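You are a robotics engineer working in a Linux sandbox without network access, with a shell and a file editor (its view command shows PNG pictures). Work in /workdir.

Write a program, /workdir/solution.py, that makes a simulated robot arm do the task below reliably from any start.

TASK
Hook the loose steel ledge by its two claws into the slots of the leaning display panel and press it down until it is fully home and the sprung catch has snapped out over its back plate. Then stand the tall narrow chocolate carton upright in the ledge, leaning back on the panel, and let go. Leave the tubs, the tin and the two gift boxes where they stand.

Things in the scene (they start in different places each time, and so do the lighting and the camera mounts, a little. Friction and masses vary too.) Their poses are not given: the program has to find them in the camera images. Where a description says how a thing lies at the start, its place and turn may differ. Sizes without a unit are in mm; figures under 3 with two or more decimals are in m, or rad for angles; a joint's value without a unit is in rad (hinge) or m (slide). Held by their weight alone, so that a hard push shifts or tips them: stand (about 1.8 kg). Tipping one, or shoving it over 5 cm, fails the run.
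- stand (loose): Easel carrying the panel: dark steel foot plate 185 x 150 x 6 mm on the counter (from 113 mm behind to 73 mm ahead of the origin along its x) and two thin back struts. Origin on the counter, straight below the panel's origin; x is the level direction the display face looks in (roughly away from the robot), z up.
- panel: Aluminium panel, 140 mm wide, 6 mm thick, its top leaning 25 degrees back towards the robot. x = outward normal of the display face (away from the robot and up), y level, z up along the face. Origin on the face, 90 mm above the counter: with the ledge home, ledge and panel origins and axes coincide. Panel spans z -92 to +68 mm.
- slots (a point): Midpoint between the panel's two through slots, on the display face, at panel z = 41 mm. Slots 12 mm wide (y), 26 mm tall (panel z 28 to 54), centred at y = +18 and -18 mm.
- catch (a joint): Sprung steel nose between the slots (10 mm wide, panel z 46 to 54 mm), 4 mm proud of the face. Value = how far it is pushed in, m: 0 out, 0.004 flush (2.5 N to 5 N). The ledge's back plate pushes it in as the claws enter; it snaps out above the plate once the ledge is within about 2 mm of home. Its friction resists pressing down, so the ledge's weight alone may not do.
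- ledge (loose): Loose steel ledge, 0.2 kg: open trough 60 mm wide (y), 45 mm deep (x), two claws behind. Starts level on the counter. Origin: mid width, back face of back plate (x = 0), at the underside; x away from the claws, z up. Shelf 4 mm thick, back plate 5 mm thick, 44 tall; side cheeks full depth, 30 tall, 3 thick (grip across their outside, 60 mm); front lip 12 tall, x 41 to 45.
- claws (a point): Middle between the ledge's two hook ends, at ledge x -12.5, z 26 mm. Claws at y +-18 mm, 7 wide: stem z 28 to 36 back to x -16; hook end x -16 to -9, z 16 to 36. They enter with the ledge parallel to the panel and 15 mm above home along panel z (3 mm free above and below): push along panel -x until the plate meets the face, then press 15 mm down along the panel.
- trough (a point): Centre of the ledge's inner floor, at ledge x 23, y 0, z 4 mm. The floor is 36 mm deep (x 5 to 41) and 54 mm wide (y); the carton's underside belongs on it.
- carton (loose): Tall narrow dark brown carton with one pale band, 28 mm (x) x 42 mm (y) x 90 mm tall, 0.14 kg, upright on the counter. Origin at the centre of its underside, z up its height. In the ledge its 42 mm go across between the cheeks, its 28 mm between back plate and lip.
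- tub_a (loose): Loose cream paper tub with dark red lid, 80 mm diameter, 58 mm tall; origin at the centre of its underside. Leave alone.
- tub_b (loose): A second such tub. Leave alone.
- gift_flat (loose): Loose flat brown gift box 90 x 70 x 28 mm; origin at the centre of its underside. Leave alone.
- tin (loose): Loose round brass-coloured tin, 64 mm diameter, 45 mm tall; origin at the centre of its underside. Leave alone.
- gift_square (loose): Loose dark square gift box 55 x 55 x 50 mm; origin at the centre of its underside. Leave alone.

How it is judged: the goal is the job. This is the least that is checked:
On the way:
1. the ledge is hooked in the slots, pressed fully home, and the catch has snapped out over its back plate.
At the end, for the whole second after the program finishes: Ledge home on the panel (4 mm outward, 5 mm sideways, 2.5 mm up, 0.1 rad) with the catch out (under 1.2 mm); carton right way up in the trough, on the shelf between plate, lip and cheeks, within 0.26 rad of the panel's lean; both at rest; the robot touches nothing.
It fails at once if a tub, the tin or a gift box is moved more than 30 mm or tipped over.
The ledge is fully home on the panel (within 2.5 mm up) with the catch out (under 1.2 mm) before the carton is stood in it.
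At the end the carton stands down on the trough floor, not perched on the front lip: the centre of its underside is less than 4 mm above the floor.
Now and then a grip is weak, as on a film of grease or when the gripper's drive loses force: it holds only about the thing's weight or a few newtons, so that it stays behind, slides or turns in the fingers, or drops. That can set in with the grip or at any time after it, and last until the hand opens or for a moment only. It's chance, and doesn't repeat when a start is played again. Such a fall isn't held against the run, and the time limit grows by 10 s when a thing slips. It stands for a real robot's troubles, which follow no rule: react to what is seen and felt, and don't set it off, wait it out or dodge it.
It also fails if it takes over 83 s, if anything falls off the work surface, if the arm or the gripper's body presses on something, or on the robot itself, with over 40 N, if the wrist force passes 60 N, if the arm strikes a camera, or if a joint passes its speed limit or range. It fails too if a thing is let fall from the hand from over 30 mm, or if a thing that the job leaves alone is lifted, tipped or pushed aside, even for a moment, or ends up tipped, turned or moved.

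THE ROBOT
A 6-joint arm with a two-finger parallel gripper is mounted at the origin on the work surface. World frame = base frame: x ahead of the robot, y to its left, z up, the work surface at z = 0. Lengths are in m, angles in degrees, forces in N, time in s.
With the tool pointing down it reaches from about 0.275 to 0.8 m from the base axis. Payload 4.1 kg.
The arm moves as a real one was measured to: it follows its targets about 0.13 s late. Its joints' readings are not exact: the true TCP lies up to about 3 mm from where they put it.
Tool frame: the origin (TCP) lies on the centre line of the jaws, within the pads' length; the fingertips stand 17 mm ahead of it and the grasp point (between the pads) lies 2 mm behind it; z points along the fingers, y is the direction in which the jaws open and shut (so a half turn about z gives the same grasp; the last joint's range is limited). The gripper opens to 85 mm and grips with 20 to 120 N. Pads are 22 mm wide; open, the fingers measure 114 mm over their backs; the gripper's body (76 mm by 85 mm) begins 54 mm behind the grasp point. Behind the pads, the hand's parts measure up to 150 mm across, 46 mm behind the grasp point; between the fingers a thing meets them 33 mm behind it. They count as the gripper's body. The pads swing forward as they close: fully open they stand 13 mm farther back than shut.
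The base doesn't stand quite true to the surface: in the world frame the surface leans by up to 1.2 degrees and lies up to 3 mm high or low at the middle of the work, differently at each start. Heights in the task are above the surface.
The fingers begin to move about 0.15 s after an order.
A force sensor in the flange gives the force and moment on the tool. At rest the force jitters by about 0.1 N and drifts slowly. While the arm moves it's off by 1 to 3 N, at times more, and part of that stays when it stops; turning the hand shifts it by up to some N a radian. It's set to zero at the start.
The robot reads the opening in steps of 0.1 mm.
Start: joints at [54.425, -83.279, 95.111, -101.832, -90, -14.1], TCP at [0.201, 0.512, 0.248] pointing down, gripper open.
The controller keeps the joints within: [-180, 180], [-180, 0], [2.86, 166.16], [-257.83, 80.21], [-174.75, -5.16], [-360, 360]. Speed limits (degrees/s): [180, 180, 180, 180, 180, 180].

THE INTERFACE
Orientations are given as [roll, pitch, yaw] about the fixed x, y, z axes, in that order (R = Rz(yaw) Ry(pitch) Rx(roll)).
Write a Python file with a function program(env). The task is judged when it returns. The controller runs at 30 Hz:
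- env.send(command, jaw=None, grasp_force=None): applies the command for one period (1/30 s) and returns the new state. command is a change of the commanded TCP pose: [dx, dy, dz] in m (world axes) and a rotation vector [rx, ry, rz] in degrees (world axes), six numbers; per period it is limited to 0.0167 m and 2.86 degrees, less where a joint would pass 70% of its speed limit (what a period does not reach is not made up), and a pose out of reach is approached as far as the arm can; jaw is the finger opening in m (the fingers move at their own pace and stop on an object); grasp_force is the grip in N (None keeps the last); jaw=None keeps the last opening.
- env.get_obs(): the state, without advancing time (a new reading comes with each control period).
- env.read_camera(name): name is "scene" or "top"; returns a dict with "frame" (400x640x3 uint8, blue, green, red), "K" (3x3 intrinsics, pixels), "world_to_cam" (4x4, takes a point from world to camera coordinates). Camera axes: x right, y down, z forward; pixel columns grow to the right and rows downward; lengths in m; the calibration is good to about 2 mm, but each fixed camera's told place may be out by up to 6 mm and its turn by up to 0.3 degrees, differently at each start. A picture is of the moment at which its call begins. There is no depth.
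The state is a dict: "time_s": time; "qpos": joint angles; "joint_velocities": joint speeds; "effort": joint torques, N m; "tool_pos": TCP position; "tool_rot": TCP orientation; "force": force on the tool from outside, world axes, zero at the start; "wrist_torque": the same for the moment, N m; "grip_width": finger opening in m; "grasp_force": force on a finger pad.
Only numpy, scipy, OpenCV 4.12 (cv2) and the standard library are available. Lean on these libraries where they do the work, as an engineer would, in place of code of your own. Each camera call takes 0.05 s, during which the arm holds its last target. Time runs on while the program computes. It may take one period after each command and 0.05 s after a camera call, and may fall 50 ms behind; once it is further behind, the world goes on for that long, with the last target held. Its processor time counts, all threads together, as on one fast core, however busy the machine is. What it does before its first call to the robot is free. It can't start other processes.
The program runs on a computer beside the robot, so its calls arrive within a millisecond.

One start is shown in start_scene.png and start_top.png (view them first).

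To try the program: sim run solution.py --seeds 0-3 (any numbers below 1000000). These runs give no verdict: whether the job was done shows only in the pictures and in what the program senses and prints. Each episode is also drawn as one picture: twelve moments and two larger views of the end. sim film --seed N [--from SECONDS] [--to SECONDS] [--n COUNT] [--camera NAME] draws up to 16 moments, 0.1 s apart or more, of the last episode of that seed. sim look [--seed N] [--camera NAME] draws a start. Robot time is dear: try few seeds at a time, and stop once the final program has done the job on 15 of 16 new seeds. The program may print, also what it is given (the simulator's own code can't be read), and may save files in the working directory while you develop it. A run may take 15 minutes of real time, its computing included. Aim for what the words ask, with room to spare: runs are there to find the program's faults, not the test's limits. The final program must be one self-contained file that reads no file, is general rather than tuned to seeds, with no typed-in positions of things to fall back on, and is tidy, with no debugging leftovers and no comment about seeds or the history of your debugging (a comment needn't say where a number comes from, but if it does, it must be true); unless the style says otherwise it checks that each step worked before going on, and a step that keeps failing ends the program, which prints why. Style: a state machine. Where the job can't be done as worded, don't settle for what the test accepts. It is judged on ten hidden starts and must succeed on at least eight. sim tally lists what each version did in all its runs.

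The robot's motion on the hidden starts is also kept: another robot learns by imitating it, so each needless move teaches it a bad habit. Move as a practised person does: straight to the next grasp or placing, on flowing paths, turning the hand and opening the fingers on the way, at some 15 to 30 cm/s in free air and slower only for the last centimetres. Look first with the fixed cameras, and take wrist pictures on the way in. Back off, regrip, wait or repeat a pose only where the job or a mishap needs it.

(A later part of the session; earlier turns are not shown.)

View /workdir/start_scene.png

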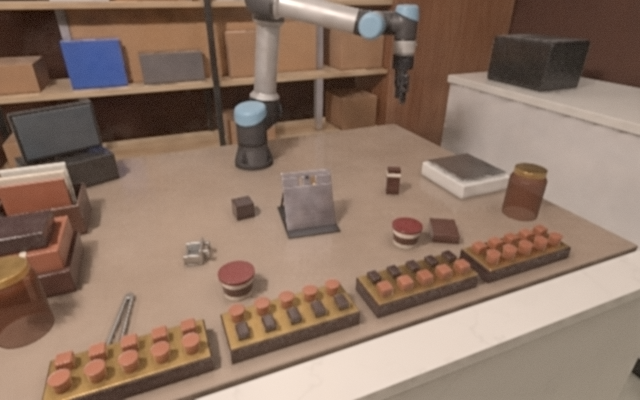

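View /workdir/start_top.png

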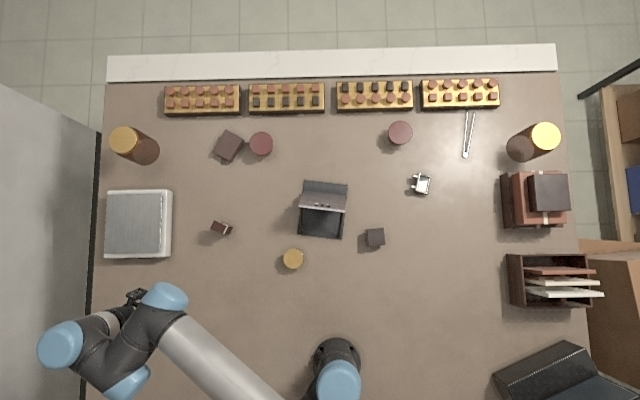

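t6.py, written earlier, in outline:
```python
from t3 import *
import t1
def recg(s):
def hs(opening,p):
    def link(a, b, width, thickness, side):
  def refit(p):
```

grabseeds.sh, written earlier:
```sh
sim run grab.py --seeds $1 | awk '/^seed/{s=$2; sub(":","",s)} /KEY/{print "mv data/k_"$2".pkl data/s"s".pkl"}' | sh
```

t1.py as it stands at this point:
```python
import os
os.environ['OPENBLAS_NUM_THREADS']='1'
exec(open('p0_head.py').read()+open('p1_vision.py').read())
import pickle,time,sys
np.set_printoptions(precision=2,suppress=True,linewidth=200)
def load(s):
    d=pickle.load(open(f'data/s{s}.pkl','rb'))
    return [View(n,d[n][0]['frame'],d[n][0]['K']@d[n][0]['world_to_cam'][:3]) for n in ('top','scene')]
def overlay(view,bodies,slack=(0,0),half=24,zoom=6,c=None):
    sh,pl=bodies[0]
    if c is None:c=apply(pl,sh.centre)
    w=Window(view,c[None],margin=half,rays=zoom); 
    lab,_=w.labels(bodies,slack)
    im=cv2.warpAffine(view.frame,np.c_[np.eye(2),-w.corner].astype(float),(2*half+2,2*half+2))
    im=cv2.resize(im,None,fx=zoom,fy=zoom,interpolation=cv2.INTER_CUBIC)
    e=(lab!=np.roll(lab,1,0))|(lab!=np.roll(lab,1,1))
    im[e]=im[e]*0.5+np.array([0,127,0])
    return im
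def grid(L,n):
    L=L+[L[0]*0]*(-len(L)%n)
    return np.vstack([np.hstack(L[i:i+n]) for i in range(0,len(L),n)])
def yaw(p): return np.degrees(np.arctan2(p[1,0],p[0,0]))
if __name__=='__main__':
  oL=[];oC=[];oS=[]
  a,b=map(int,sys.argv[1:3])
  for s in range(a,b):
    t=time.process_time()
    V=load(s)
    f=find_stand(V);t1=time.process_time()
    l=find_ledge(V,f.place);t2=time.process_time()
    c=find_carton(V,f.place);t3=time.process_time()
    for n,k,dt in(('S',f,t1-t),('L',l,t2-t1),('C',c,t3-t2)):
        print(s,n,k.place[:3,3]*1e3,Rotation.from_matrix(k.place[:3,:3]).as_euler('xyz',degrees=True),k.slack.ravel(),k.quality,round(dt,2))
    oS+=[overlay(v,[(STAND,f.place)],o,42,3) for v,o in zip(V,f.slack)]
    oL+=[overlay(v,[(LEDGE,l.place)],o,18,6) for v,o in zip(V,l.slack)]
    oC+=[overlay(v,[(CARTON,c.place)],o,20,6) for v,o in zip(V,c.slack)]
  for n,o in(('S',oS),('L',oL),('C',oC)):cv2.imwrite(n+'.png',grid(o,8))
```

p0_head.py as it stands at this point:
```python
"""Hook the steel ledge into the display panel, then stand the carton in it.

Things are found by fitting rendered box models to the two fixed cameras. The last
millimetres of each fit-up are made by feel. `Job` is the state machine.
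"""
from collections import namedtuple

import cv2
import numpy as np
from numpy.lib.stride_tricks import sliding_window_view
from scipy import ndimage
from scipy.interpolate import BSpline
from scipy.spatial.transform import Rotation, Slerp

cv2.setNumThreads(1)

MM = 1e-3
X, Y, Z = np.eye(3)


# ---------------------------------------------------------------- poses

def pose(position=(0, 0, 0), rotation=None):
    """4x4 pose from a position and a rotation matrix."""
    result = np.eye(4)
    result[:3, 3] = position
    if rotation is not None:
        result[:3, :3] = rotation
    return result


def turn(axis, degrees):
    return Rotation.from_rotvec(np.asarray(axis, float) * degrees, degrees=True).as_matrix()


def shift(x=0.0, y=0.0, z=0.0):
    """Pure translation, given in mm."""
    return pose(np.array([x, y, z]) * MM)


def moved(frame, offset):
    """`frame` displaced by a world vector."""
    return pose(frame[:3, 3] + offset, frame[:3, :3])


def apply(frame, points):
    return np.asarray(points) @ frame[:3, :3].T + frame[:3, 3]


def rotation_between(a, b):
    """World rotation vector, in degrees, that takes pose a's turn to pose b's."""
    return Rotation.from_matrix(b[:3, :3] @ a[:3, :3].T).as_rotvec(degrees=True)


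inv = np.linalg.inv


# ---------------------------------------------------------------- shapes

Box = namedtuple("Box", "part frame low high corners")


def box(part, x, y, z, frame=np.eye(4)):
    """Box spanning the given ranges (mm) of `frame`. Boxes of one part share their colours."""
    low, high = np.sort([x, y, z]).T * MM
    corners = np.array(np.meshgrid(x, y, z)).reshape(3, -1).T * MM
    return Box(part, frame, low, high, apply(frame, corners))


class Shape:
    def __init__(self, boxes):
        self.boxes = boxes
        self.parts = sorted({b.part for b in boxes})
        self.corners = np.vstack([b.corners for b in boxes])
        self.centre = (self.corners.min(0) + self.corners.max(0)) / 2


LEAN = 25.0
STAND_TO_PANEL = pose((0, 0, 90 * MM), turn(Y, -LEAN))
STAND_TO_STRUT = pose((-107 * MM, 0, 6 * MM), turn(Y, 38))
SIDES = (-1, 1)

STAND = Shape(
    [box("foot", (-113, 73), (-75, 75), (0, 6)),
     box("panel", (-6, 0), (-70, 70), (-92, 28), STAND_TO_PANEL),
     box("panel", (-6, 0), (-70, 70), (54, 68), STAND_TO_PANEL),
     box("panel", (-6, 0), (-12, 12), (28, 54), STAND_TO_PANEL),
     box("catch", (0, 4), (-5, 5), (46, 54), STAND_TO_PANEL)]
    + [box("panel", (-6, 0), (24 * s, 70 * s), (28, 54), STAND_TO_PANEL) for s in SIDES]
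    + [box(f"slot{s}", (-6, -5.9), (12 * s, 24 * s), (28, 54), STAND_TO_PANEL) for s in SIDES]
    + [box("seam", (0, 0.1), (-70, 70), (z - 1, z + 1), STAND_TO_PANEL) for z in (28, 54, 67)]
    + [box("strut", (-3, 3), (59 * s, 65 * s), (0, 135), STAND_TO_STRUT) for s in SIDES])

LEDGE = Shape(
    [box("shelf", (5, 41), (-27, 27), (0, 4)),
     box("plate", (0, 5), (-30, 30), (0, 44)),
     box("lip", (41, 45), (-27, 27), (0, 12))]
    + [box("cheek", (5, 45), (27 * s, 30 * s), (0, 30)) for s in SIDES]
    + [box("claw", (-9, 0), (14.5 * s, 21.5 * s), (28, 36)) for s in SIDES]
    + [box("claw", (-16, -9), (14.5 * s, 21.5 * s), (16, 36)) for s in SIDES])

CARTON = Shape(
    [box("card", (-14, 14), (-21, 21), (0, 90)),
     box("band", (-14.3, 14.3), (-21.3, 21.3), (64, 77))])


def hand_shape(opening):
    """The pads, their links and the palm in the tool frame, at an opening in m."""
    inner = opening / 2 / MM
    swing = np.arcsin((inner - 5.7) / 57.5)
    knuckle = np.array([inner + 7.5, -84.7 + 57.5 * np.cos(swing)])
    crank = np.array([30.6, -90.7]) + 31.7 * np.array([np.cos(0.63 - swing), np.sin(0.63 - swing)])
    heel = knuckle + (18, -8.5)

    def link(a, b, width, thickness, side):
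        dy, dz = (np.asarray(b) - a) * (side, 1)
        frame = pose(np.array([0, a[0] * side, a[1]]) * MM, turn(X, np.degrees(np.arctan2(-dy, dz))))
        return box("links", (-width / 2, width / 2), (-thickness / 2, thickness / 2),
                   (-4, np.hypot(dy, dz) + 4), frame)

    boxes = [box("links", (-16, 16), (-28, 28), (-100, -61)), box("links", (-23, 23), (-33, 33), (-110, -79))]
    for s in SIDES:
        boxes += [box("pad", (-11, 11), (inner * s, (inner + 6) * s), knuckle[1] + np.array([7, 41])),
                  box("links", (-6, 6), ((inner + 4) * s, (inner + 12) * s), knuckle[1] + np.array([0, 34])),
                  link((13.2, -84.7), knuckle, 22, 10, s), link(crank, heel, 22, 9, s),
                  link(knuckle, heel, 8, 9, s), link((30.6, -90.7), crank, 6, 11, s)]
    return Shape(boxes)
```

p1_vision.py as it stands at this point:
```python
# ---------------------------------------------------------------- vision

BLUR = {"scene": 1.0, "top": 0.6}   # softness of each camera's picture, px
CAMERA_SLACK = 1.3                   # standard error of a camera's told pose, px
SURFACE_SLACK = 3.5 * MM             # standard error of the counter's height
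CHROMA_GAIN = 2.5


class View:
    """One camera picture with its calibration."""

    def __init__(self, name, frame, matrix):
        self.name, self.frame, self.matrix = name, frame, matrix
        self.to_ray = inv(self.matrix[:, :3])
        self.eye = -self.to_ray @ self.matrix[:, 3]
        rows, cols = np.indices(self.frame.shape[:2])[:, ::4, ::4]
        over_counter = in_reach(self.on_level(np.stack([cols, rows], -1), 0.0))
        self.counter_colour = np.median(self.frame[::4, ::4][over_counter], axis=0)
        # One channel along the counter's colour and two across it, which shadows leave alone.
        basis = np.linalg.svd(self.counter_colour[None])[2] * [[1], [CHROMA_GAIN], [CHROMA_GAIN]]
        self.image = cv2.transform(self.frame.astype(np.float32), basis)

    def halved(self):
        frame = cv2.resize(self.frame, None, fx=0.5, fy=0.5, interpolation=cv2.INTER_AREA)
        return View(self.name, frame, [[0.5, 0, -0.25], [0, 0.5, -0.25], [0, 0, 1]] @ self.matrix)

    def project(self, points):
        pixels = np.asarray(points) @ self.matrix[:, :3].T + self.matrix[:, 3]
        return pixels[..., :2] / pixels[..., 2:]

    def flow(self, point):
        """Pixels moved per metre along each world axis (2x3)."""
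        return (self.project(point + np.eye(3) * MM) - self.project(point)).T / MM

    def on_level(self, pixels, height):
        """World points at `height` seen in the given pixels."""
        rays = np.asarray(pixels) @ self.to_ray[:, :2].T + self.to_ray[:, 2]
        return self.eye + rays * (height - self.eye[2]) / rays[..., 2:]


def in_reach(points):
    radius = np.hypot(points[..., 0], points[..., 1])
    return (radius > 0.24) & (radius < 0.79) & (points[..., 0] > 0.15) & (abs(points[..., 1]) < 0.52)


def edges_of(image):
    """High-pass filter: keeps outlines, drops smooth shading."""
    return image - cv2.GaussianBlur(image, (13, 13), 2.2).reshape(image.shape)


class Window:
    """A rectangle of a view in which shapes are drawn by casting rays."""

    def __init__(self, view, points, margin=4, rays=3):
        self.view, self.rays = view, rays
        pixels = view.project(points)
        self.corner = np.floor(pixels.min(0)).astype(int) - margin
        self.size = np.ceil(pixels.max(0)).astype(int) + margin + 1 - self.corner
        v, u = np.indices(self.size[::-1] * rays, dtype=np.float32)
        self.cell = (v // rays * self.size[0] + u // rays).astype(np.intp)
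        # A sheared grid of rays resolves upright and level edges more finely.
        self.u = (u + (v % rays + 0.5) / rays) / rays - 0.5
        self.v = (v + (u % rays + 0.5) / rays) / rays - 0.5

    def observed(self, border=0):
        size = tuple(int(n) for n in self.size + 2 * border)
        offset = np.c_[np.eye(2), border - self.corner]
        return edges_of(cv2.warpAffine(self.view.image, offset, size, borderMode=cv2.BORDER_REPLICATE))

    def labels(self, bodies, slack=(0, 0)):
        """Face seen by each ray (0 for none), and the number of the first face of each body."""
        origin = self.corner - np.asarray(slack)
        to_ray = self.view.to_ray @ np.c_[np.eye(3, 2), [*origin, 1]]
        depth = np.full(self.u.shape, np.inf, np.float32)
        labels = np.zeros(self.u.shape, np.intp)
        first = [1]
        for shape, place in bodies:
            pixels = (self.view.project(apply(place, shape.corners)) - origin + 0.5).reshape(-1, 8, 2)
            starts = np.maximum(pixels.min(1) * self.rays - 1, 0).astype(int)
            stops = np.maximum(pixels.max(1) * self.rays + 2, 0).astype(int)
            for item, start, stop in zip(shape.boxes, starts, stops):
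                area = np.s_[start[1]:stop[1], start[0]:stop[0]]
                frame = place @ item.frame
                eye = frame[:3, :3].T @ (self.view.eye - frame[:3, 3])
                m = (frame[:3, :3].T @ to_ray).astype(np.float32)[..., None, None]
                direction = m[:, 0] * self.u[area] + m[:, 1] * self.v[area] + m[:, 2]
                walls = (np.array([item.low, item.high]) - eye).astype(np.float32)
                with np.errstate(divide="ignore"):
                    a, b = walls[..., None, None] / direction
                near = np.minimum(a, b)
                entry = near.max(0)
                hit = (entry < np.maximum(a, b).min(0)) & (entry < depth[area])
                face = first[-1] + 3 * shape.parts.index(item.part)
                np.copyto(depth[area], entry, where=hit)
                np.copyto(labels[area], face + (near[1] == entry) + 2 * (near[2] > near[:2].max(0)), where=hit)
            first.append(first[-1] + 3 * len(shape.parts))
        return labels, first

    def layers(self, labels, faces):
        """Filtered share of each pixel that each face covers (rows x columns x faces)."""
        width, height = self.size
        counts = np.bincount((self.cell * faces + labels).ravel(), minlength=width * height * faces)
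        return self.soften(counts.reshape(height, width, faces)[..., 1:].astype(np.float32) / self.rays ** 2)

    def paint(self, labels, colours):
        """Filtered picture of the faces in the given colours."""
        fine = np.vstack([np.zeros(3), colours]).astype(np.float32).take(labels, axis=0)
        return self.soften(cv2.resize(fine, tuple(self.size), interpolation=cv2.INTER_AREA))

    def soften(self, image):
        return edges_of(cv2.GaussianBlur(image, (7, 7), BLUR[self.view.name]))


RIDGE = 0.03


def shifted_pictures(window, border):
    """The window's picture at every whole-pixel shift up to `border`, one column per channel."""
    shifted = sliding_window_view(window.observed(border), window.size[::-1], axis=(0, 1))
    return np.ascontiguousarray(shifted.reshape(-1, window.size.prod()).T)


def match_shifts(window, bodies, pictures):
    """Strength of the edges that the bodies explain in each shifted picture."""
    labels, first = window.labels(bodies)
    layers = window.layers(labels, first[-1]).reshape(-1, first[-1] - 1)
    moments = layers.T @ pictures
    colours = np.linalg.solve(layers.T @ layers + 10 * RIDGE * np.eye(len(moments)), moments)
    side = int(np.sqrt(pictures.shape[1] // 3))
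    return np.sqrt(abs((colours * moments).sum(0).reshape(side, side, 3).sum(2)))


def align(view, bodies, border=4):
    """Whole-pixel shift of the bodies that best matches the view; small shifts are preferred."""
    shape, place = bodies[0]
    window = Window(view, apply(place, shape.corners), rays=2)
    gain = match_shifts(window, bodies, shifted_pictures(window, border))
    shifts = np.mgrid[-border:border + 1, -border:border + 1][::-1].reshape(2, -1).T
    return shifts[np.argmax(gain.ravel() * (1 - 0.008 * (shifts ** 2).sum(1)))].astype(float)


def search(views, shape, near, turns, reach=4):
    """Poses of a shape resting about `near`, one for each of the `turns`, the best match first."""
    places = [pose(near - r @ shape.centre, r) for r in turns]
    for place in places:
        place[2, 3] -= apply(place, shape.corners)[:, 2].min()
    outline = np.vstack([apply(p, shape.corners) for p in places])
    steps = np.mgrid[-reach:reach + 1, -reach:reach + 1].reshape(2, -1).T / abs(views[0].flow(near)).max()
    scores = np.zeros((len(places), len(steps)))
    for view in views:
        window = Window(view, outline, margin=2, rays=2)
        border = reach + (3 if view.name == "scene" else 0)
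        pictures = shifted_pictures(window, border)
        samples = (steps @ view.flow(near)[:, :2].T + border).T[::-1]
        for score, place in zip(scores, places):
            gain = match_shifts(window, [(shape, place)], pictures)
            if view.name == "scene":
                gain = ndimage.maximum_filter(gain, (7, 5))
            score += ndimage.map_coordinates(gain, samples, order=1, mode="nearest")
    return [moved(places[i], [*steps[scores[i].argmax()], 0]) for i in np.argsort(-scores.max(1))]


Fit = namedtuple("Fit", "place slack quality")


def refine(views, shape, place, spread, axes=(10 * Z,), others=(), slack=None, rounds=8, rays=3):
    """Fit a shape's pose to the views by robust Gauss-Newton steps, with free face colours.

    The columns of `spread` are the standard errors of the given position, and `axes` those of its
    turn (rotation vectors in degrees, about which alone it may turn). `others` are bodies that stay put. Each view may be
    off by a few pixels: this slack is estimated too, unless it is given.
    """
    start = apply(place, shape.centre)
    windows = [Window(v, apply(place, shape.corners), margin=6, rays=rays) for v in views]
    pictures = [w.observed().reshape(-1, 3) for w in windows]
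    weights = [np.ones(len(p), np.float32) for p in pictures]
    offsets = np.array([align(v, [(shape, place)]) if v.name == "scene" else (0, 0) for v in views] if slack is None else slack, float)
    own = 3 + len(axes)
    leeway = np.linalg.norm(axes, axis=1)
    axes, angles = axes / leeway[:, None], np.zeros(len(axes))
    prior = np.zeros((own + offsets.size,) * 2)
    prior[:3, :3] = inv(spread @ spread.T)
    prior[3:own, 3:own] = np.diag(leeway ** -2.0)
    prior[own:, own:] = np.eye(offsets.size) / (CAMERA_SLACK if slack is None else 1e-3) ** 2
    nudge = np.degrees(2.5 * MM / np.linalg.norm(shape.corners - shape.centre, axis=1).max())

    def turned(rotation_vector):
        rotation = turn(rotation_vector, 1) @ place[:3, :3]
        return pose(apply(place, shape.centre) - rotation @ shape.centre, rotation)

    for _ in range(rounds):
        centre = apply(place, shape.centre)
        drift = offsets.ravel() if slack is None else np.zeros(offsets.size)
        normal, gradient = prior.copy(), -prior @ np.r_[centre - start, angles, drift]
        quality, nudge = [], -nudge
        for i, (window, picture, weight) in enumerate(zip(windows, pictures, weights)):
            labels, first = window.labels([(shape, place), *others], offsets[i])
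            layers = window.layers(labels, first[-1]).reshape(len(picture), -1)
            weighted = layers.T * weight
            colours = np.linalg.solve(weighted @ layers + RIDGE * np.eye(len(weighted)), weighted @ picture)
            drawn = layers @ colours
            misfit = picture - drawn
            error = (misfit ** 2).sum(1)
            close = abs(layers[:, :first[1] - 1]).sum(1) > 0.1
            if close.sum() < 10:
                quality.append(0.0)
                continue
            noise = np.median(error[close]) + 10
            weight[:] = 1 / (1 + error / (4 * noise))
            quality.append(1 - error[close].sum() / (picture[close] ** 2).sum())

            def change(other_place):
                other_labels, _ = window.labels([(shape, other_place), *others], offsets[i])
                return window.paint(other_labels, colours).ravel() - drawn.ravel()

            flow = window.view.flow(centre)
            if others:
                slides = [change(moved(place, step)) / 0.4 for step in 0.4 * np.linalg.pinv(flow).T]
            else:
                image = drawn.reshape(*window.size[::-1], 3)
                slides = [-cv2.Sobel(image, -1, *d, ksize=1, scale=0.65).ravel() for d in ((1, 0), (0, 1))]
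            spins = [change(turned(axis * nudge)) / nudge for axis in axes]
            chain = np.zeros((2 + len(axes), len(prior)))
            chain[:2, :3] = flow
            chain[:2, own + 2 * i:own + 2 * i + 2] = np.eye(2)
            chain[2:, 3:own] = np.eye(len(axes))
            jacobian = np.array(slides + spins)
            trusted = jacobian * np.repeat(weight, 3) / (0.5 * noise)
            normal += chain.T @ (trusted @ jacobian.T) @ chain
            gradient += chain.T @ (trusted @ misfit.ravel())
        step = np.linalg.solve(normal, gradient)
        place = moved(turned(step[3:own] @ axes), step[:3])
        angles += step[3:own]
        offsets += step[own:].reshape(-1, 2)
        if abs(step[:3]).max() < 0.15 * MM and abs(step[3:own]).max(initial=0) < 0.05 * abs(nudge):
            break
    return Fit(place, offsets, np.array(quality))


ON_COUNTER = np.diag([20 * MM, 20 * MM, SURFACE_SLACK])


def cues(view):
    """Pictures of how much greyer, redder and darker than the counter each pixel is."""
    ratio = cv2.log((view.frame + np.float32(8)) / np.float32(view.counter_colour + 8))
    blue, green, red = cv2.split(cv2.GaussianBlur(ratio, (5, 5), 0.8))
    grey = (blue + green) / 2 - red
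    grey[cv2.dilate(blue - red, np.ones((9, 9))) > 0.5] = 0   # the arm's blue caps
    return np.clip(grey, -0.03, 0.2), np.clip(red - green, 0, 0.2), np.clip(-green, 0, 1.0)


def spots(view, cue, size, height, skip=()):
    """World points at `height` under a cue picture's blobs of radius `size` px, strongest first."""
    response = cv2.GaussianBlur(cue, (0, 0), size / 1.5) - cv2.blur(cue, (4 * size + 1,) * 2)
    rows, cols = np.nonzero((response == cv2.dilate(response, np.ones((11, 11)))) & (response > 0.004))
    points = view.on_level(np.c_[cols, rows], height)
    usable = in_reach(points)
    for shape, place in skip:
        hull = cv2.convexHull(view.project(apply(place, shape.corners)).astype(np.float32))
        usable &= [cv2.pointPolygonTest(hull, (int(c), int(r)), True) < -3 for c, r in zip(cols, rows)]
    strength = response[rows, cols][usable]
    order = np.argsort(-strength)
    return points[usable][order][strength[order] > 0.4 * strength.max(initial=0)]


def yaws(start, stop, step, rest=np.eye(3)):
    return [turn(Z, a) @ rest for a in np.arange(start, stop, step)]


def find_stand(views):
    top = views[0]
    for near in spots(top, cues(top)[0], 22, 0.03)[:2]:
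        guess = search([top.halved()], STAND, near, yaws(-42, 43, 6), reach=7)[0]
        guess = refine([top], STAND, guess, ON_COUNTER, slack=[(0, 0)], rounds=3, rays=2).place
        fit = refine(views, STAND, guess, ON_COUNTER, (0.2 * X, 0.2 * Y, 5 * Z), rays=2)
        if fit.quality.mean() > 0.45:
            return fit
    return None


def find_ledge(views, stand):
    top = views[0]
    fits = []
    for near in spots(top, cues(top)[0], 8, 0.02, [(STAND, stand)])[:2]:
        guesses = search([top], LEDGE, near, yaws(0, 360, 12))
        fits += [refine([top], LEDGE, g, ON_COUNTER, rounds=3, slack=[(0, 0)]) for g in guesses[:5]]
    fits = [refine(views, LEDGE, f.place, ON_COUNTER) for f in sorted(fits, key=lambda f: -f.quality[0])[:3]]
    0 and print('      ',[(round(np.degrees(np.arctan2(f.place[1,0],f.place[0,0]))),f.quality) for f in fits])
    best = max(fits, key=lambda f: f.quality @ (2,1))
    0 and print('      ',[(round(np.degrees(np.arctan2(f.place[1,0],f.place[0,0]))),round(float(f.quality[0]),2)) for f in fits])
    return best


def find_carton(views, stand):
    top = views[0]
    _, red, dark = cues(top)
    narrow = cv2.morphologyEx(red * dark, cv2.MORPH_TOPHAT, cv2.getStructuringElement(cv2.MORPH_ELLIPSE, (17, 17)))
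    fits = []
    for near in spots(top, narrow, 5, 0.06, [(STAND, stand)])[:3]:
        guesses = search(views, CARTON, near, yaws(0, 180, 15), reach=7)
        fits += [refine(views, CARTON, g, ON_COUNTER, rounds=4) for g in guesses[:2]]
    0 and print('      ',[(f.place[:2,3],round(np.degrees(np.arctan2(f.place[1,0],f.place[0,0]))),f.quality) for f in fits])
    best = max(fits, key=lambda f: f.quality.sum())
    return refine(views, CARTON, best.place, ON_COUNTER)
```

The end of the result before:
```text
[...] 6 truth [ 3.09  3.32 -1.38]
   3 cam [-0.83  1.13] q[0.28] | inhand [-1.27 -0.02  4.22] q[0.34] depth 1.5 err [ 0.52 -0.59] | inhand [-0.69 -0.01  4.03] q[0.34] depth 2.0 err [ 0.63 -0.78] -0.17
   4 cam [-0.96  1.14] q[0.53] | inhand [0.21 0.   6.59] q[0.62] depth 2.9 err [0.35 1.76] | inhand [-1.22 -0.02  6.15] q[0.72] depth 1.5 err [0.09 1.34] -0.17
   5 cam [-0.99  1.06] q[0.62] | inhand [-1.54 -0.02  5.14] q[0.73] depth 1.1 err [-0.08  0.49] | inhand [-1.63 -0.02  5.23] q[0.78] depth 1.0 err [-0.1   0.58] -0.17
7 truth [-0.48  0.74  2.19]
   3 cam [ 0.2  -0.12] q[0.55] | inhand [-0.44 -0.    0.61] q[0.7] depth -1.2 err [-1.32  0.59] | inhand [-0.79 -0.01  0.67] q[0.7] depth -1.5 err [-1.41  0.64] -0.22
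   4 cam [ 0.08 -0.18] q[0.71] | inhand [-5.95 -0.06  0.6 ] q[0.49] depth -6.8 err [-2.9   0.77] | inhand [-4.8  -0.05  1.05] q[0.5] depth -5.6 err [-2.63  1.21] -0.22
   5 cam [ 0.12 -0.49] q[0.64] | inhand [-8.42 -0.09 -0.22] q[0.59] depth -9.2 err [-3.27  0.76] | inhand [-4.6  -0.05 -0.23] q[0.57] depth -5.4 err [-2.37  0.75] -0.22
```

```bash
cd /workdir; cat > t8.py <<'E'
from t6 import *
for s in (0,2,3,5,6,7):
    log,P,N=recg(s);st,sl,le,G=N[0];panel=st@STAND_TO_PANEL;hm=N[1];t0=P[4][1]['time_s'];t1=P[5][1]['time_s']
    f0=P[4][1]['force'];q0=P[4][1]['wrist_torque'];print('seed',s);rows=[]
    for l in log:
        if t0<l['time_s']<t1:
            p=(inv(panel)@tool(l)@inv(G))[:3,3]*1e3-hm;f=(l['force']-f0)@panel[:3,:3]
            if p[0]<5:rows.append((p[0],p[2],f[0],f[2]))
            if p[0]<5 and f[2]>12:break
    rows=np.array(rows)[::-1][:70:3][::-1]
    np.set_printoptions(precision=1,linewidth=250);print(rows.T)
E
python3 t8.py
```

```text
seed 0
[[ 3.7  2.9  3.1  2.7  2.1  1.5  0.8  0.2 -0.1  0.2  1.   1.3  1.3  1.3  1.3  1.3  1.3  1.3  0.7  0.7]
 [13.2 13.2 13.2 13.1 13.2 13.2 13.2 13.2 13.3 13.3 13.1 12.1 10.6  9.1  7.6  6.1  4.6  3.1  1.5  0. ]
 [-0.4  2.3  2.7  3.2  3.4  4.4  4.2  4.9  8.5  3.5  3.6  3.1  3.1  3.9  3.6  4.3  3.4  3.8 -0.5 -4.6]
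 [-0.5 -2.1 -1.6 -1.3 -1.1 -2.1 -2.9 -2.9 -5.2 -3.8  0.8  0.6  1.8  1.7  1.3  1.5  0.5  1.5 -0.3 14.4]]
seed 2
[[ 4.4  3.4  3.4  3.1  2.6  1.9  1.3  0.6  0.   0.1  0.8  1.3  1.3  1.4  1.4  1.3  1.3  1.3  1.3  0.7  0.7]
 [13.8 13.8 13.8 13.8 13.8 13.8 13.8 13.8 13.8 13.8 13.8 13.1 11.7 10.2  8.7  7.2  5.7  4.2  2.7  1.  -0.3]
 [-0.7  2.4  2.9  3.4  4.1  4.   4.1  4.8  7.8  5.3  3.7  4.1  3.4  3.   3.6  3.9  3.   3.1  3.5 -0.6 -5.9]
 [ 0.1 -1.2  0.1  0.6  0.1 -0.9 -1.  -1.2 -2.9 -2.3 -0.4  3.4  2.7  2.8  2.6  3.1  2.9  3.8  3.4  1.  18.8]]
seed 3
[[ 4.1  3.3  3.5  3.1  2.4  1.8  1.1  0.5  0.   0.   0.8  1.3  1.4  1.4  1.4  1.4  1.4  1.4  0.9  0.7]
 [12.6 12.7 12.6 12.6 12.6 12.6 12.6 12.6 12.6 12.7 12.6 12.  10.6  9.1  7.6  6.1  4.6  3.1  1.4  0. ]
 [-1.1  1.8  2.5  2.4  3.1  3.8  4.   4.9  8.2  4.9  3.3  3.   3.2  3.   3.8  3.7  3.5  3.7 -0.4 -4.8]
 [ 1.2 -1.  -0.5 -0.5 -0.9 -1.2 -1.9 -1.8 -4.6 -2.3 -0.4  2.4  2.2  2.7  2.   2.2  2.5  3.   0.4 16.5]]
seed 5
[[ 3.8  3.4  3.4  2.9  2.3  1.6  0.9  0.3 -0.1  0.2  1.1  1.3  1.4  1.4  1.4  1.4  1.4  1.4  1.4  1.4  1.4  0.8  0.7]
 [17.7 17.7 17.7 17.7 17.7 17.7 17.7 17.7 17.8 17.8 17.6 16.6 15.2 13.7 12.2 10.7  9.2  7.7  6.2  4.7  3.2  1.5  0. ]
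 [ 2.   2.3  1.8  2.8  3.3  3.8  4.6  4.4  8.6  4.8  3.4  3.3  3.6  3.8  3.8  3.3  3.3  2.2  3.1  3.7  3.2 -1.1 -5.9]
 [-0.2 -0.8 -0.2  0.2 -0.7 -0.4 -1.  -1.5 -3.2 -1.7  2.4  2.2  2.2  1.8  2.2  2.1  2.1  2.4  2.1  2.2  2.7  0.9 15.2]]
seed 6
[[ 3.8  3.   3.2  2.7  2.1  1.5  0.9  0.2 -0.   0.5  1.2  1.3  1.3  1.3  1.3  1.3  1.3  1.3  1.3  1.3  0.8  0.7]
 [16.3 16.3 16.3 16.3 16.3 16.3 16.3 16.3 16.4 16.3 15.9 14.7 13.2 11.7 10.2  8.7  7.2  5.7  4.2  2.7  1.  -0.3]
 [ 0.1  2.7  2.9  3.   3.6  4.3  4.4  5.6  8.6  4.5  3.4  3.3  3.5  3.8  3.8  2.5  3.4  3.8  3.1  2.2 -0.2 -5.8]
 [ 0.3 -1.3 -1.1 -0.4 -1.2 -1.4 -1.4 -1.4 -4.2 -2.2  2.   2.1  3.   3.2  2.1  2.4  2.4  2.5  2.6  2.6  0.3 20.3]]
seed 7
[[ 4.4  3.3  3.3  3.   2.5  1.8  1.2  0.5  0.   0.   0.8  1.2  1.3  1.3  1.3  1.3  1.3  1.3  0.7  0.6]
 [12.7 12.7 12.7 12.7 12.7 12.7 12.7 12.7 12.7 12.8 12.7 12.  10.6  9.1  7.6  6.1  4.6  3.1  1.4  0. ]
 [ 0.3  2.5  2.2  2.5  2.8  2.8  3.3  3.8  8.   4.7  3.7  3.6  3.6  3.6  3.6  3.4  3.9  3.3 -0.3 -5. ]
 [-0.2 -1.8 -0.9 -1.2 -1.5 -1.3 -2.1 -2.1 -4.1 -2.  -0.4  1.1  1.1  1.7  1.8  1.2  1.7  1.2 -0.2 17. ]]
```

```bash
cd /workdir; python3 - <<'E'
s=open('p0_head.py').read()
s=s.replace("from collections import namedtuple\n","import copy\nfrom collections import Counter, namedtuple\n").replace("from scipy.interpolate import BSpline\n","").replace("Rotation, Slerp","Rotation")
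s=s.replace('''inv = np.linalg.inv

''','''def unit(vector):
    return np.asarray(vector, float) / norm(vector)


def upright(up):
    """Smallest rotation that points a body's direction `up` at the ceiling."""
    return Rotation.align_vectors([Z], [up])[0].as_matrix()

''').replace("X, Y, Z = np.eye(3)\n","X, Y, Z = np.eye(3)\ninv, norm = np.linalg.inv, np.linalg.norm\n")
s+='''# One way of lying on the counter, in the thing's frame: the direction that is up, the direction to
# bring up next, and the grip for that (jaw axis, TCP in mm, width in mm).
Rest = namedtuple("Rest", "up then across point width")
# The first rest is the upright one. Its grip leans `tilt` degrees towards the thing's x.
Thing = namedtuple("Thing", "name shape rests tilt symmetry grip_force")

STEEL_LEDGE = Thing("ledge", LEDGE, tilt=12, symmetry=1, grip_force=70, rests=[
    Rest(Z, Z, Y, (23, 0, 22), 60),
    Rest(-X, Z, Y, (21, 0, 22), 60),
    Rest(X, Z, Y, (23, 0, 21), 60),
    Rest(unit(X + Z), Z, Y, (23, 0, 21), 60),
    Rest(unit((-0.33, 0, -0.94)), -X, Y, (20, 0, 14), 60),
    Rest(Y, X, Z, (31, 22, 15), 30),
    Rest(-Y, X, Z, (31, -22, 15), 30)])

CHOCOLATE_CARTON = Thing("carton", CARTON, tilt=0, symmetry=2, grip_force=40, rests=[
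    Rest(Z, Z, Y, (0, 0, 72), 42),
    Rest(X, Z, Y, (9, 0, 64), 42),
    Rest(Y, Z, X, (0, 6, 64), 28),
    Rest(-Z, X, Y, (9, 0, 22), 42)])


'''
open('p0_head.py','w').write(s)

s=open('p1_vision.py').read()
s=s.replace("CAMERA_SLACK = 1.3                   # standard error of a camera's told pose, px\n","")
a=s.index('class View');b=s.index('    def project(self')
s=s[:a]+'''class View:
    """One camera picture with its projection matrix, which is in doubt by `doubt` pixels."""

    def __init__(self, name, frame, matrix, doubt=1.3):
        self.name, self.frame, self.matrix, self.doubt = name, frame, matrix, doubt
        rows, cols = np.indices(frame.shape[:2])[:, ::4, ::4]
        over_counter = in_reach(self.on_level(np.stack([cols, rows], -1), 0.0))
        self.counter_colour = np.median(frame[::4, ::4][over_counter], axis=0)
        # One channel along the counter's colour and two across it, which shadows leave alone.
        basis = np.linalg.svd(self.counter_colour[None])[2] * [[1], [CHROMA_GAIN], [CHROMA_GAIN]]
        self.image = cv2.transform(frame.astype(np.float32), basis)

    @property
    def to_ray(self):
        return inv(self.matrix[:, :3])

    @property
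    def eye(self):
        return -self.to_ray @ self.matrix[:, 3]

    def corrected(self, slack, doubt):
        """The same picture with its projection moved by `slack` pixels."""
        view = copy.copy(self)
        view.matrix, view.doubt = np.c_[np.eye(3, 2), [*slack, 1]] @ self.matrix, doubt
        return view

    def halved(self):
        frame = cv2.resize(self.frame, None, fx=0.5, fy=0.5, interpolation=cv2.INTER_AREA)
        return View(self.name, frame, [[0.5, 0, -0.25], [0, 0.5, -0.25], [0, 0, 1]] @ self.matrix)

'''+s[b:]
s=s.replace('''        return self.eye + rays * (height - self.eye[2]) / rays[..., 2:]
''','''        return self.eye + rays * (height - self.eye[2]) / rays[..., 2:]

    def covers(self, body, point):
        """Whether a world point appears within the outline of a body."""
        shape, place = body
        hull = cv2.convexHull(self.project(apply(place, shape.corners)).astype(np.float32))
        return cv2.pointPolygonTest(hull, self.project(point).tolist(), True) > -2
''')
s=s.replace("        depth = np.full(","        camera = self.view.eye\n        depth = np.full(").replace("(self.view.eye - frame[:3, 3])","(camera - frame[:3, 3])")
s=s.replace('''RIDGE = 0.03


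''','').replace("CHROMA_GAIN = 2.5\n","CHROMA_GAIN = 2.5\nRIDGE = 0.03                         # keeps the colours of barely seen faces in bounds\n")
s=s.replace("def align(view, bodies, border=4):","def align(view, bodies, border=5):").replace("0.008 * (shifts","0.005 * (shifts")
s=s.replace("def search(views, shape, near, turns, reach=4):","def search(views, shape, near, turns, level=0.0, reach=7):")
s=s.replace("place[2, 3] -= apply(place, shape.corners)[:, 2].min()","place[2, 3] += level - apply(place, shape.corners)[:, 2].min()")
s=s.replace("others=(), slack=None, rounds=8, rays=3)","others=(), leap=5, rounds=8, rays=3)")
s=s.replace('''Each view may be
    off by a few pixels: this slack is estimated too, unless it is given.''','''Each view's
    calibration error (its slack, px) is estimated too. The scene view may start `leap` px off.''')
s=s.replace('''    offsets = np.array([align(v, [(shape, place)]) if v.name == "scene" else (0, 0) for v in views] if slack is None else slack, float)
''','''    offsets = np.array([align(v, [(shape, place)], leap) if v.name == "scene" else np.zeros(2) for v in views])
''')
s=s.replace('''    own = 3 + len(axes)
    leeway = np.linalg.norm(axes, axis=1)
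    axes, angles = axes / leeway[:, None], np.zeros(len(axes))
    prior = np.zeros((own + offsets.size,) * 2)
    prior[:3, :3] = inv(spread @ spread.T)
    prior[3:own, 3:own] = np.diag(leeway ** -2.0)
    prior[own:, own:] = np.eye(offsets.size) / (CAMERA_SLACK if slack is None else 1e-3) ** 2
''','''    own = 3 + len(axes)
    axes = np.reshape(axes, (-1, 3))
    leeway = norm(axes, axis=1)
    axes, angles = axes / leeway[:, None], np.zeros(len(axes))
    prior = np.diag(np.r_[1, 1, 1, leeway, np.repeat([v.doubt for v in views], 2)] ** -2.0)
    prior[:3, :3] = inv(spread @ spread.T)
''')
s=s.replace("        drift = offsets.ravel() if slack is None else np.zeros(offsets.size)\n","").replace("angles, drift]","angles, offsets.ravel()]")
s=s.replace("np.linalg.norm(","norm(")
s=s.replace("margin=6, rays=rays","margin=3 + leap, rays=rays")
s=s.replace("            if close.sum() < 10:","            if close.sum() < 10 or not picture[close].any():")
a=s.index('def spots')
s=s[:a]+'''def spots(view, cue, size, height):
    """World points at `height` under a cue picture's blobs of radius `size` px, strongest first."""
    response = cv2.GaussianBlur(cue, (0, 0), size / 1.5) - cv2.blur(cue, (4 * size + 1,) * 2)
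    rows, cols = np.nonzero((response == cv2.dilate(response, np.ones((11, 11)))) & (response > 0.004))
    points = view.on_level(np.c_[cols, rows], height)[np.argsort(-response[rows, cols])]
    return list(points[in_reach(points)])


def coloured_spots(top, thing, stand):
    """Places away from the stand that have the thing's colour and size."""
    grey, red, dark = cues(top)
    if thing is STEEL_LEDGE:
        points = spots(top, grey, 8, 0.02)
    else:
        disc = cv2.getStructuringElement(cv2.MORPH_ELLIPSE, (17, 17))
        points = spots(top, cv2.morphologyEx(red * dark, cv2.MORPH_TOPHAT, disc), 5, 0.055)
    return [p for p in points if not top.covers((STAND, stand), p)]


def changed_spots(top, earlier):
    """Places where outlines have appeared or gone since an earlier picture."""
    change = norm(edges_of(top.frame.astype(np.float32) - earlier.frame), axis=2)
    return spots(top, np.clip(change / 100 - 0.08, 0, 0.2), 10, 0.02)


def yaws(start, stop, step, rest=np.eye(3)):
    return [turn(Z, a) @ rest for a in np.arange(start, stop, step)]


def find_stand(top, scene):
    for near in spots(top, cues(top)[0], 22, 0.03)[:3]:
        guess = search([top.halved()], STAND, near, yaws(-42, 43, 6))[0]
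        guess = refine([top], STAND, guess, ON_COUNTER, rounds=3, rays=2).place
        fit = refine([top, scene], STAND, guess, ON_COUNTER, (0.3 * X, 0.3 * Y, 5 * Z), rays=2)
        if fit.quality.mean() > 0.45:
            return fit
    return None


def fit_on_counter(top, scene, shape, guess, stand, rounds=8):
    """Refine a pose in both views, or from above alone if the scene camera cannot see the shape."""
    centre = apply(guess, shape.centre)
    if not (scene.covers((STAND, stand), centre) and centre[0] < stand[0, 3]):
        fit = refine([top, scene], shape, guess, ON_COUNTER, rounds=rounds)
        if fit.quality[1] > 0.3 or fit.quality[0] < 0.35:
            return fit
    return refine([top], shape, guess, ON_COUNTER, rounds=rounds)


def find_thing(top, scene, thing, candidates, rests, stand):
    """Best fit of a thing lying in one of its `rests` at one of the candidate points, or None."""
    fits = []
    for near in candidates:
        rough = []
        for rest in rests:
            turns = yaws(0, 360 / (thing.symmetry if abs(rest.up[2]) == 1 else 1), 12, upright(rest.up))
            guesses = search([top], thing.shape, near, turns, stand[2, 3])[:5 if len(rests) == 1 else 3]
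            rough += [refine([top], thing.shape, g, ON_COUNTER, leap=2, rounds=3) for g in guesses]
        rough.sort(key=lambda fit: -fit.quality[0])
        fits += [fit_on_counter(top, scene, thing.shape, fit.place, stand) for fit in rough[:2 + len(rests)]]
        if max(fit.quality.mean() for fit in fits) > 0.6:
            break
    best = max(fits, key=lambda fit: fit.quality.mean(), default=None)
    return best if best and best.quality.mean() > 0.38 else None


def free_spot(top, level):
    """The point of the counter, at an easy reach, that is farthest from everything on it."""
    outlines = cv2.Canny(cv2.GaussianBlur(top.frame, (3, 3), 0), 40, 80)
    room = cv2.distanceTransform(255 - outlines, cv2.DIST_L2, 3)
    points = top.on_level(np.moveaxis(np.indices(room.shape)[::-1], 0, -1), level)
    usable = in_reach(points) & (abs(np.hypot(points[..., 0], points[..., 1]) - 0.53) < 0.06)
    return points[usable][room[usable].argmax()]


'''
open('p1_vision.py','w').write(s)
s=open('t1.py').read()
s=s[:s.index("if __name__")]+'''if __name__=='__main__':
  oL=[];oC=[];oS=[]
  a,b=map(int,sys.argv[1:3])
  for s in range(a,b):
    t=time.process_time()
    V=load(s)
    f=find_stand(*V);t1=time.process_time()
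    V=[v.corrected(o,0.7) for v,o in zip(V,f.slack)]
    R=[]
    for th in (STEEL_LEDGE,CHOCOLATE_CARTON):
        t=time.process_time()
        k=find_thing(*V,th,coloured_spots(V[0],th,f.place)[:4],th.rests[:1],f.place);R.append((k,time.process_time()-t))
    print(s,'S',f.place[:3,3]*1e3,round(yaw(f.place),1),f.quality,*[f'| {k.place[:3,3]*1e3} {yaw(k.place):.0f} {k.quality} {abs(k.slack).max():.1f} {dt:.2f}s' if k else '| NONE' for k,dt in R],free_spot(V[0],0)[:2])
    for (k,_),o,sh in zip(R,(oL,oC),(LEDGE,CARTON)):
        if k:o+=[overlay(v,[(sh,k.place)],of,19,5) for v,of in zip(V,[*k.slack,(0,0)])]
  for n,o in(('L',oL),('C',oC)):cv2.imwrite(n+'.png',grid(o,10))
'''
open('t1.py','w').write(s)
E
sh grabseeds.sh 32-63; python3 t1.py 0 64
```

```text
0 S [537.45  57.39   5.43] -16.9 [0.85 0.65] | [ 468.68 -230.24    1.43] -49 [0.76 0.65] 0.5 0.12s | [553.45 303.16   7.5 ] 103 [0.74 0.8 ] 0.3 0.16s [ 0.3  -0.37]
1 S [683.9  -35.21  -4.83] 15.7 [0.84 0.8 ] | [ 597.44 -309.22   -4.86] -87 [0.66 0.75] 0.3 0.11s | [516.88 371.58  -1.27] 68 [0.67 0.87] 0.6 0.07s [ 0.32 -0.34]
2 S [607.98  26.43   1.37] -14.1 [0.82 0.66] | [ 584.46 -290.14   -2.16] 95 [0.68 0.51] 0.4 0.58s | [516.38 257.17   3.56] 6 [0.7  0.81] 0.3 0.16s [ 0.39 -0.4 ]
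3 S [ 680.08 -124.57   -0.38] 2.8 [0.85 0.75] | [ 604.19 -323.65   -2.34] 49 [0.55 0.51] 0.3 0.53s | [527.59 278.94  -1.12] 84 [0.61 0.88] 0.2 0.07s [ 0.27 -0.39]
4 S [630.44  58.83   1.9 ] -14.6 [0.87 0.69] | [ 601.9  -231.69    1.57] -127 [0.55 0.77] 0.6 0.28s | [493.58 260.91   3.75] 56 [0.81 0.9 ] 0.3 0.06s [ 0.29 -0.37]
5 S [652.21  30.4   -0.74] -7.6 [0.85 0.72] | [822.13 -52.81  -0.74] 179 [0.65] 0.0 0.53s | [ 379.67 -304.93   -4.15] 82 [0.87 0.86] 0.5 0.07s [0.32 0.34]
6 S [522.43 -79.33   0.36] -4.2 [0.89 0.68] | [530.97 406.71   0.78] -159 [0.65 0.67] 0.3 0.22s | [ 604.28 -262.63   -0.89] -1 [0.71 0.84] 0.1 0.06s [ 0.36 -0.38]
7 S [535.99  50.29   2.26] -9.7 [0.72 0.9 ] | [ 473.25 -218.29   -1.64] 31 [0.62 0.66] 0.5 0.25s | [558.71 306.07   4.53] 15 [0.7  0.91] 0.3 0.07s [ 0.3  -0.36]
8 S [602.12  49.52  -3.44] 10.0 [0.86 0.8 ] | [522.17 275.56  -4.29] 82 [0.67 0.79] 0.1 0.12s | [ 409.24 -320.01   -1.09] 82 [0.72 0.8 ] 0.4 0.08s [0.35 0.37]
9 S [561.77  82.17   1.01] 9.6 [0.82 0.77] | [523.98 369.86   0.72] 134 [0.77 0.64] 0.0 0.14s | [ 404.68 -381.99    4.05] -3 [0.89 0.88] 0.5 0.08s [0.32 0.35]
10 S [637.43   4.59  -0.57] -12.3 [0.87 0.74] | [ 570.25 -272.79   -2.75] -103 [0.62 0.73] 0.2 0.13s | [488.85 259.62   2.62] 17 [0.69 0.84] 0.4 0.07s [ 0.28 -0.37]
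11 S [577.96  94.78  -2.16] -16.1 [0.83 0.67] | [351.59 275.64  -2.15] -81 [0.56] 0.0 0.52s | [ 500.63 -412.11    0.6 ] 49 [0.87 0.76] 0.3 0.08s [ 0.29 -0.37]
12 S [704.65 100.81  -1.86] -11.3 [0.9  0.63] | [ 502.19 -374.52   -0.96] 66 [0.74 0.57] 0.4 0.30s | [531.5  290.94  -4.19] 23 [0.82 0.68] 0.3 0.07s [ 0.56 -0.11]
13 S [630.49 -20.4   -0.31] -8.3 [0.82 0.73] | [ 584.26 -297.19   -2.85] 51 [0.48 0.7 ] 0.3 0.53s | [447.51 255.75   1.75] 52 [0.65 0.88] 0.3 0.07s [ 0.37 -0.38]
14 S [600.2   26.84   0.1 ] 12.6 [0.78 0.82] | [580.52 260.42  -2.12] -108 [0.59 0.63] 0.3 0.31s | [ 409.16 -218.48    0.37] 33 [0.7  0.93] 0.2 0.07s [0.36 0.34]
15 S [544.29  62.66  -1.57] -15.8 [0.79 0.72] | [519.3  236.93  -0.9 ] 132 [0.73 0.61] 0.1 0.29s | [ 376.79 -195.37   -4.96] -1 [0.64 0.93] 0.4 0.07s [ 0.29 -0.37]
16 S [512.84  99.99  -1.16] -5.3 [0.81 0.81] | [ 499.65 -285.08   -0.66] -138 [0.74 0.64] 0.4 0.31s | [556.19 294.54  -1.4 ] 67 [0.85 0.89] 0.0 0.07s [ 0.3  -0.37]
17 S [571.87 -68.82  -3.08] -4.5 [0.81 0.78] | [518.45 324.97  -0.43] -129 [0.45 0.73] 0.5 0.57s | [ 528.38 -296.32   -6.24] 8 [0.86 0.88] 0.4 0.08s [0.31 0.36]
18 S [549.54 -40.47  -1.49] -14.0 [0.76 0.74] | [477.3  214.74  -3.19] -114 [0.34 0.76] 0.7 0.50s | [ 468.54 -286.87   -2.49] 91 [0.71 0.89] 0.2 0.07s [ 0.29 -0.38]
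19 S [620.66 -50.72   2.34] -15.0 [0.82 0.68] | [385.34 401.43   2.25] 15 [0.71 0.7 ] 0.4 0.28s | [ 489.12 -262.75   -0.  ] 11 [0.64 0.88] 0.4 0.07s [ 0.31 -0.35]
20 S [ 652.57 -104.17    1.12] 1.0 [0.84 0.78] | [522.99 197.74  -4.07] 138 [0.64 0.64] 0.7 0.13s | [ 421.87 -328.51    2.2 ] 24 [0.75 0.77] 0.7 0.08s [0.36 0.35]
21 S [629.46  88.29   2.14] -14.4 [0.67 0.72] | [489.2  231.62   2.14] -146 [0.64] 0.0 0.24s | [ 648.73 -235.75    3.6 ] 50 [0.81 0.85] 0.2 0.07s [ 0.36 -0.36]
22 S [663.73  22.77  -0.28] 4.8 [0.77 0.85] | [561.71 243.81  -1.57] 171 [0.79 0.67] 0.2 0.12s | [ 473.36 -300.12    2.42] 53 [0.88 0.9 ] 0.3 0.07s [0.32 0.36]
23 S [696.61  80.2    2.64] -13.5 [0.76 0.75] | [ 535.97 -265.36    2.24] -153 [0.6  0.72] 0.2 0.22s | [419.1  326.    -0.57] 113 [0.83 0.91] 0.5 0.07s [ 0.31 -0.36]
24 S [534.78  92.42  -1.85] 0.0 [0.81 0.73] | [ 619.08 -341.15   -6.8 ] -116 [0.65 0.68] 0.7 0.24s | [423.98 389.05   0.75] 4 [0.66 0.84] 0.4 0.08s [ 0.36 -0.37]
25 S [ 603.31 -141.29   -1.42] -4.3 [0.71 0.67] | [ 512.01 -297.8    -1.28] -17 [0.75 0.56] 0.4 0.25s | [523.79 228.71  -3.67] 83 [0.77 0.94] 0.5 0.06s [ 0.3  -0.37]
26 S [687.03  24.3   -3.79] 6.9 [0.83 0.69] | [ 284.77 -168.32  -13.41] -13 [0.56 0.83] 1.4 0.38s | [ 566.72 -376.62   -2.51] 89 [0.82 0.85] 0.1 0.06s [ 0.36 -0.39]
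27 S [623.93  15.85   0.86] -6.0 [0.68 0.88] | [ 521.72 -402.59   -4.75] 147 [0.54 0.64] 0.7 0.57s | [574.99 252.6    1.63] 23 [0.74 0.92] 0.1 0.07s [ 0.28 -0.38]
28 S [549.63  90.2    0.95] -15.9 [0.79 0.89] | [ 572.   -344.09   -0.81] -168 [0.68 0.57] 0.2 0.31s | [477.27 311.88  -0.12] 89 [0.8  0.95] 0.1 0.06s [ 0.32 -0.35]
29 S [664.7  -76.46  -1.4 ] -7.9 [0.83 0.76] | [ 508.56 -404.15    2.42] 150 [0.67 0.71] 0.5 0.14s | [544.95 273.99  -5.48] 54 [0.74 0.88] 0.6 0.07s [ 0.26 -0.4 ]
30 S [517.61 103.23  -2.53] 3.5 [0.85 0.84] | [469.89 391.02  -6.34] 129 [0.69 0.51] 0.5 0.56s | [ 512.61 -252.12    1.21] 120 [0.67 0.87] 0.4 0.07s [ 0.34 -0.35]
31 S [554.03  63.13   3.27] -0.8 [0.84 0.76] | [ 494.16 -342.18    0.45] -55 [0.56 0.72] 0.3 0.29s | [629.24 330.59   7.53] 115 [0.82 0.76] 0.5 0.08s [ 0.29 -0.37]
32 S [694.77 -27.67   2.15] -6.1 [0.89 0.61] | [425.17 473.93  -0.45] -59 [0.7  0.63] 0.4 0.46s | [ 554.94 -364.58    2.55] 6 [0.85 0.92] 0.4 0.07s [0.51 0.25]
33 S [660.95  56.8   -1.16] -8.5 [0.84 0.76] | [ 524.43 -223.15    0.82] -101 [0.55 0.73] 0.2 0.28s | [621.32 302.16  -1.13] 16 [0.84 0.71] 0.0 0.07s [ 0.31 -0.35]
34 S [498.78 -76.39  -0.29] 5.6 [0.85 0.72] | [407.34 367.82   0.68] -165 [0.74 0.81] 0.5 0.28s | [ 471.65 -307.52   -0.96] 27 [0.72 0.92] 0.1 0.07s [ 0.29 -0.38]
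35 S [520.16  26.    -0.54] 15.4 [0.83 0.77] | [379.08 208.44   0.07] 154 [0.52 0.68] 0.2 0.27s | [ 457.92 -247.35   -1.09] -2 [0.74 0.81] 0.1 0.06s [ 0.29 -0.37]
36 S [607.57 -86.05   0.48] -3.6 [0.72 0.87] | [ 459.73 -380.05    0.61] -104 [0.61 0.59] 0.4 0.54s | [452.73 324.36  -0.24] 152 [0.83 0.95] 0.1 0.07s [ 0.24 -0.4 ]
37 S [615.48  91.72  -3.05] 7.0 [0.84 0.78] | [ 358.45 -247.53    2.9 ] -62 [0.69 0.66] 0.7 0.12s | [543.7  237.33  -4.21] 21 [0.71 0.83] 0.1 0.07s [0.37 0.33]
38 S [552.86  29.49   1.07] 4.6 [0.8  0.75] | [551.45 226.54  -2.07] -1 [0.66 0.66] 0.4 0.29s | [ 578.78 -372.54    6.54] 103 [0.71 0.89] 0.6 0.07s [ 0.3  -0.36]
39 S [532.   -81.73  -1.38] -6.3 [0.74 0.56] | [432.98 371.1   -0.13] 144 [0.67 0.54] 0.2 0.14s | [ 600.86 -337.13   -3.09] 86 [0.65 0.86] 0.3 0.08s [ 0.34 -0.35]
40 S [563.78 -19.52  -0.51] -15.1 [0.58 0.7 ] | [425.59 370.3   -0.23] -6 [0.7 0.7] 0.1 0.12s | [ 454.01 -375.53    1.97] 167 [0.83 0.85] 0.5 0.08s [ 0.27 -0.39]
41 S [572.05 122.91   0.26] 11.5 [0.76 0.75] | [490.86 369.55  -2.71] 112 [0.65 0.79] 0.9 0.32s | [ 556.74 -275.02    5.75] 168 [0.7  0.94] 0.5 0.07s [ 0.31 -0.36]
42 S [697.21 -94.02   1.35] 6.7 [0.76 0.69] | [ 521.44 -326.92   -2.99] 140 [0.46 0.71] 0.6 0.52s | [500.5  302.71   3.53] 142 [0.79 0.96] 0.3 0.15s [ 0.29 -0.37]
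43 S [ 654.01 -142.23    2.91] 11.7 [0.84 0.75] | [ 416.52 -292.26    1.07] -173 [0.66 0.6 ] 0.2 0.12s | [584.94 234.42   1.59] 51 [0.88 0.87] 0.3 0.07s [0.38 0.33]
44 S [541.98  28.82  -1.27] 16.1 [0.8  0.77] | [412.21 494.11  -1.27] -89 [0.64] 0.0 0.49s | [420.78 382.57  -4.28] 138 [0.7  0.89] 0.4 0.07s [ 0.29 -0.37]
45 S [599.39  46.29   4.66] 11.0 [0.81 0.82] | [455.7  238.95   3.44] 179 [0.76 0.8 ] 0.2 0.11s | [ 537.19 -215.41    5.01] 148 [0.86 0.79] 0.0 0.08s [ 0.35 -0.38]
46 S [ 658.19 -102.36    0.21] 4.5 [0.88 0.81] | [ 521.81 -270.14    1.79] -92 [0.71 0.73] 0.2 0.28s | [535.76 179.01  -1.5 ] 156 [0.74 0.86] 0.2 0.07s [ 0.3  -0.37]
47 S [533.24  56.71   0.08] -13.7 [0.77 0.74] | [ 617.6  -208.35   -1.9 ] -155 [0.64 0.64] 0.2 0.14s | [532.35 192.26  -1.24] 171 [0.72 0.9 ] 0.2 0.07s [ 0.37 -0.38]
48 S [528.19 -34.03  -0.05] 6.5 [0.79 0.7 ] | [549.52 370.93  -2.56] -76 [0.77 0.64] 0.3 0.25s | [ 551.68 -410.88    2.85] 100 [0.89 0.9 ] 0.3 0.08s [ 0.28 -0.38]
49 S [582.7  128.25   2.27] 3.7 [0.77 0.82] | [ 476.85 -273.64   -4.15] -40 [0.71 0.61] 0.7 0.13s | [523.9  266.75   3.27] 159 [0.64 0.83] 0.2 0.07s [0.31 0.35]
50 S [642.27   1.93  -2.2 ] 16.5 [0.83 0.82] | [ 605.02 -233.63   -4.73] -166 [0.57 0.68] 0.5 0.28s | [467.36 418.98   2.61] 127 [0.88 0.88] 0.7 0.07s [ 0.32 -0.35]
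51 S [614.71  95.92   0.65] -9.9 [0.84 0.64] | [562.14 341.39  -1.19] -160 [0.51 0.71] 0.2 0.14s | [ 574.83 -403.73    3.81] 38 [0.9  0.88] 0.5 0.07s [ 0.53 -0.17]
52 S [628.44  41.72  -0.12] -17.2 [0.82 0.54] | [ 416.6  -154.96   -1.04] -33 [0.53 0.56] 1.1 0.47s | [536.98 461.62   0.22] 18 [0.88 0.76] 0.3 0.07s [ 0.33 -0.34]
53 S [480.73 -80.25   1.36] 15.0 [0.67 0.69] | [474.65 325.64   1.26] 0 [0.69 0.66] 0.1 0.30s | [ 555.69 -206.06    2.24] 94 [0.69 0.73] 0.1 0.06s [ 0.41 -0.35]
54 S [650.46 -38.35   0.13] 2.3 [0.9  0.77] | [401.9  232.63   0.5 ] 94 [0.65 0.72] 0.5 0.27s | [ 608.14 -344.41    0.48] 67 [0.82 0.84] 0.5 0.10s [ 0.37 -0.39]
55 S [568.87  35.27  -1.54] -9.8 [0.79 0.73] | [569.73 409.43  -2.37] 120 [0.55 0.57] 0.1 0.57s | [ 520.18 -229.81   -0.86] 37 [0.84 0.78] 0.6 0.07s [ 0.3  -0.37]
56 S [576.92  24.64   0.52] 7.6 [0.85 0.79] | [ 545.05 -303.56    2.05] -49 [0.82 0.69] 0.2 0.27s | [495.64 321.68  -0.19] 47 [0.82 0.87] 0.2 0.06s [ 0.32 -0.35]
57 S [ 689.21 -117.54    0.52] -5.7 [0.88 0.65] | [ 359.12 -199.58    0.91] 14 [0.4  0.59] 0.7 0.53s | [ 392.01 -287.88   -0.53] 55 [0.83 0.83] 0.1 0.08s [0.33 0.34]
58 S [696.05  77.75  -1.02] -10.3 [0.87 0.57] | [558.99 234.31  -1.03] 108 [0.69] 0.0 0.28s | [ 611.78 -168.79   -1.49] 117 [0.75 0.74] 0.0 0.09s [0.33 0.33]
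59 S [566.32  56.92   3.2 ] -4.6 [0.74 0.89] | [695.61 333.35   3.2 ] -96 [0.58] 0.0 0.53s | [ 510.85 -284.14    6.06] 51 [0.86 0.91] 0.3 0.07s [ 0.27 -0.39]
60 S [ 524.37 -143.19    0.04] 17.1 [0.8  0.69] | [ 617.91 -309.41   -0.43] -173 [0.46 0.59] 0.5 0.45s | [499.8  377.96   0.68] 17 [0.87 0.9 ] 0.1 0.07s [ 0.39 -0.39]
61 S [650.65 -65.65  -0.24] 6.9 [0.76 0.82] | [495.15 465.34   0.37] -49 [0.67 0.58] 0.1 0.26s | [ 457.48 -255.17   -2.25] 132 [0.85 0.9 ] 0.2 0.06s [0.31 0.36]
62 S [614.49 -16.36  -1.64] -7.0 [0.78 0.73] | [643.32 283.    -5.43] 106 [0.65 0.59] 0.5 0.27s | [ 532.43 -228.36    0.55] 2 [0.74 0.88] 0.6 0.06s [ 0.35 -0.36]
63 S [524.3   28.34   0.5 ] -0.5 [0.79 0.84] | [ 483.31 -278.98   -0.55] -57 [0.59 0.66] 0.5 0.27s | [523.58 162.3   -0.56] 112 [0.71 0.87] 0.1 0.06s [ 0.27 -0.38]
```

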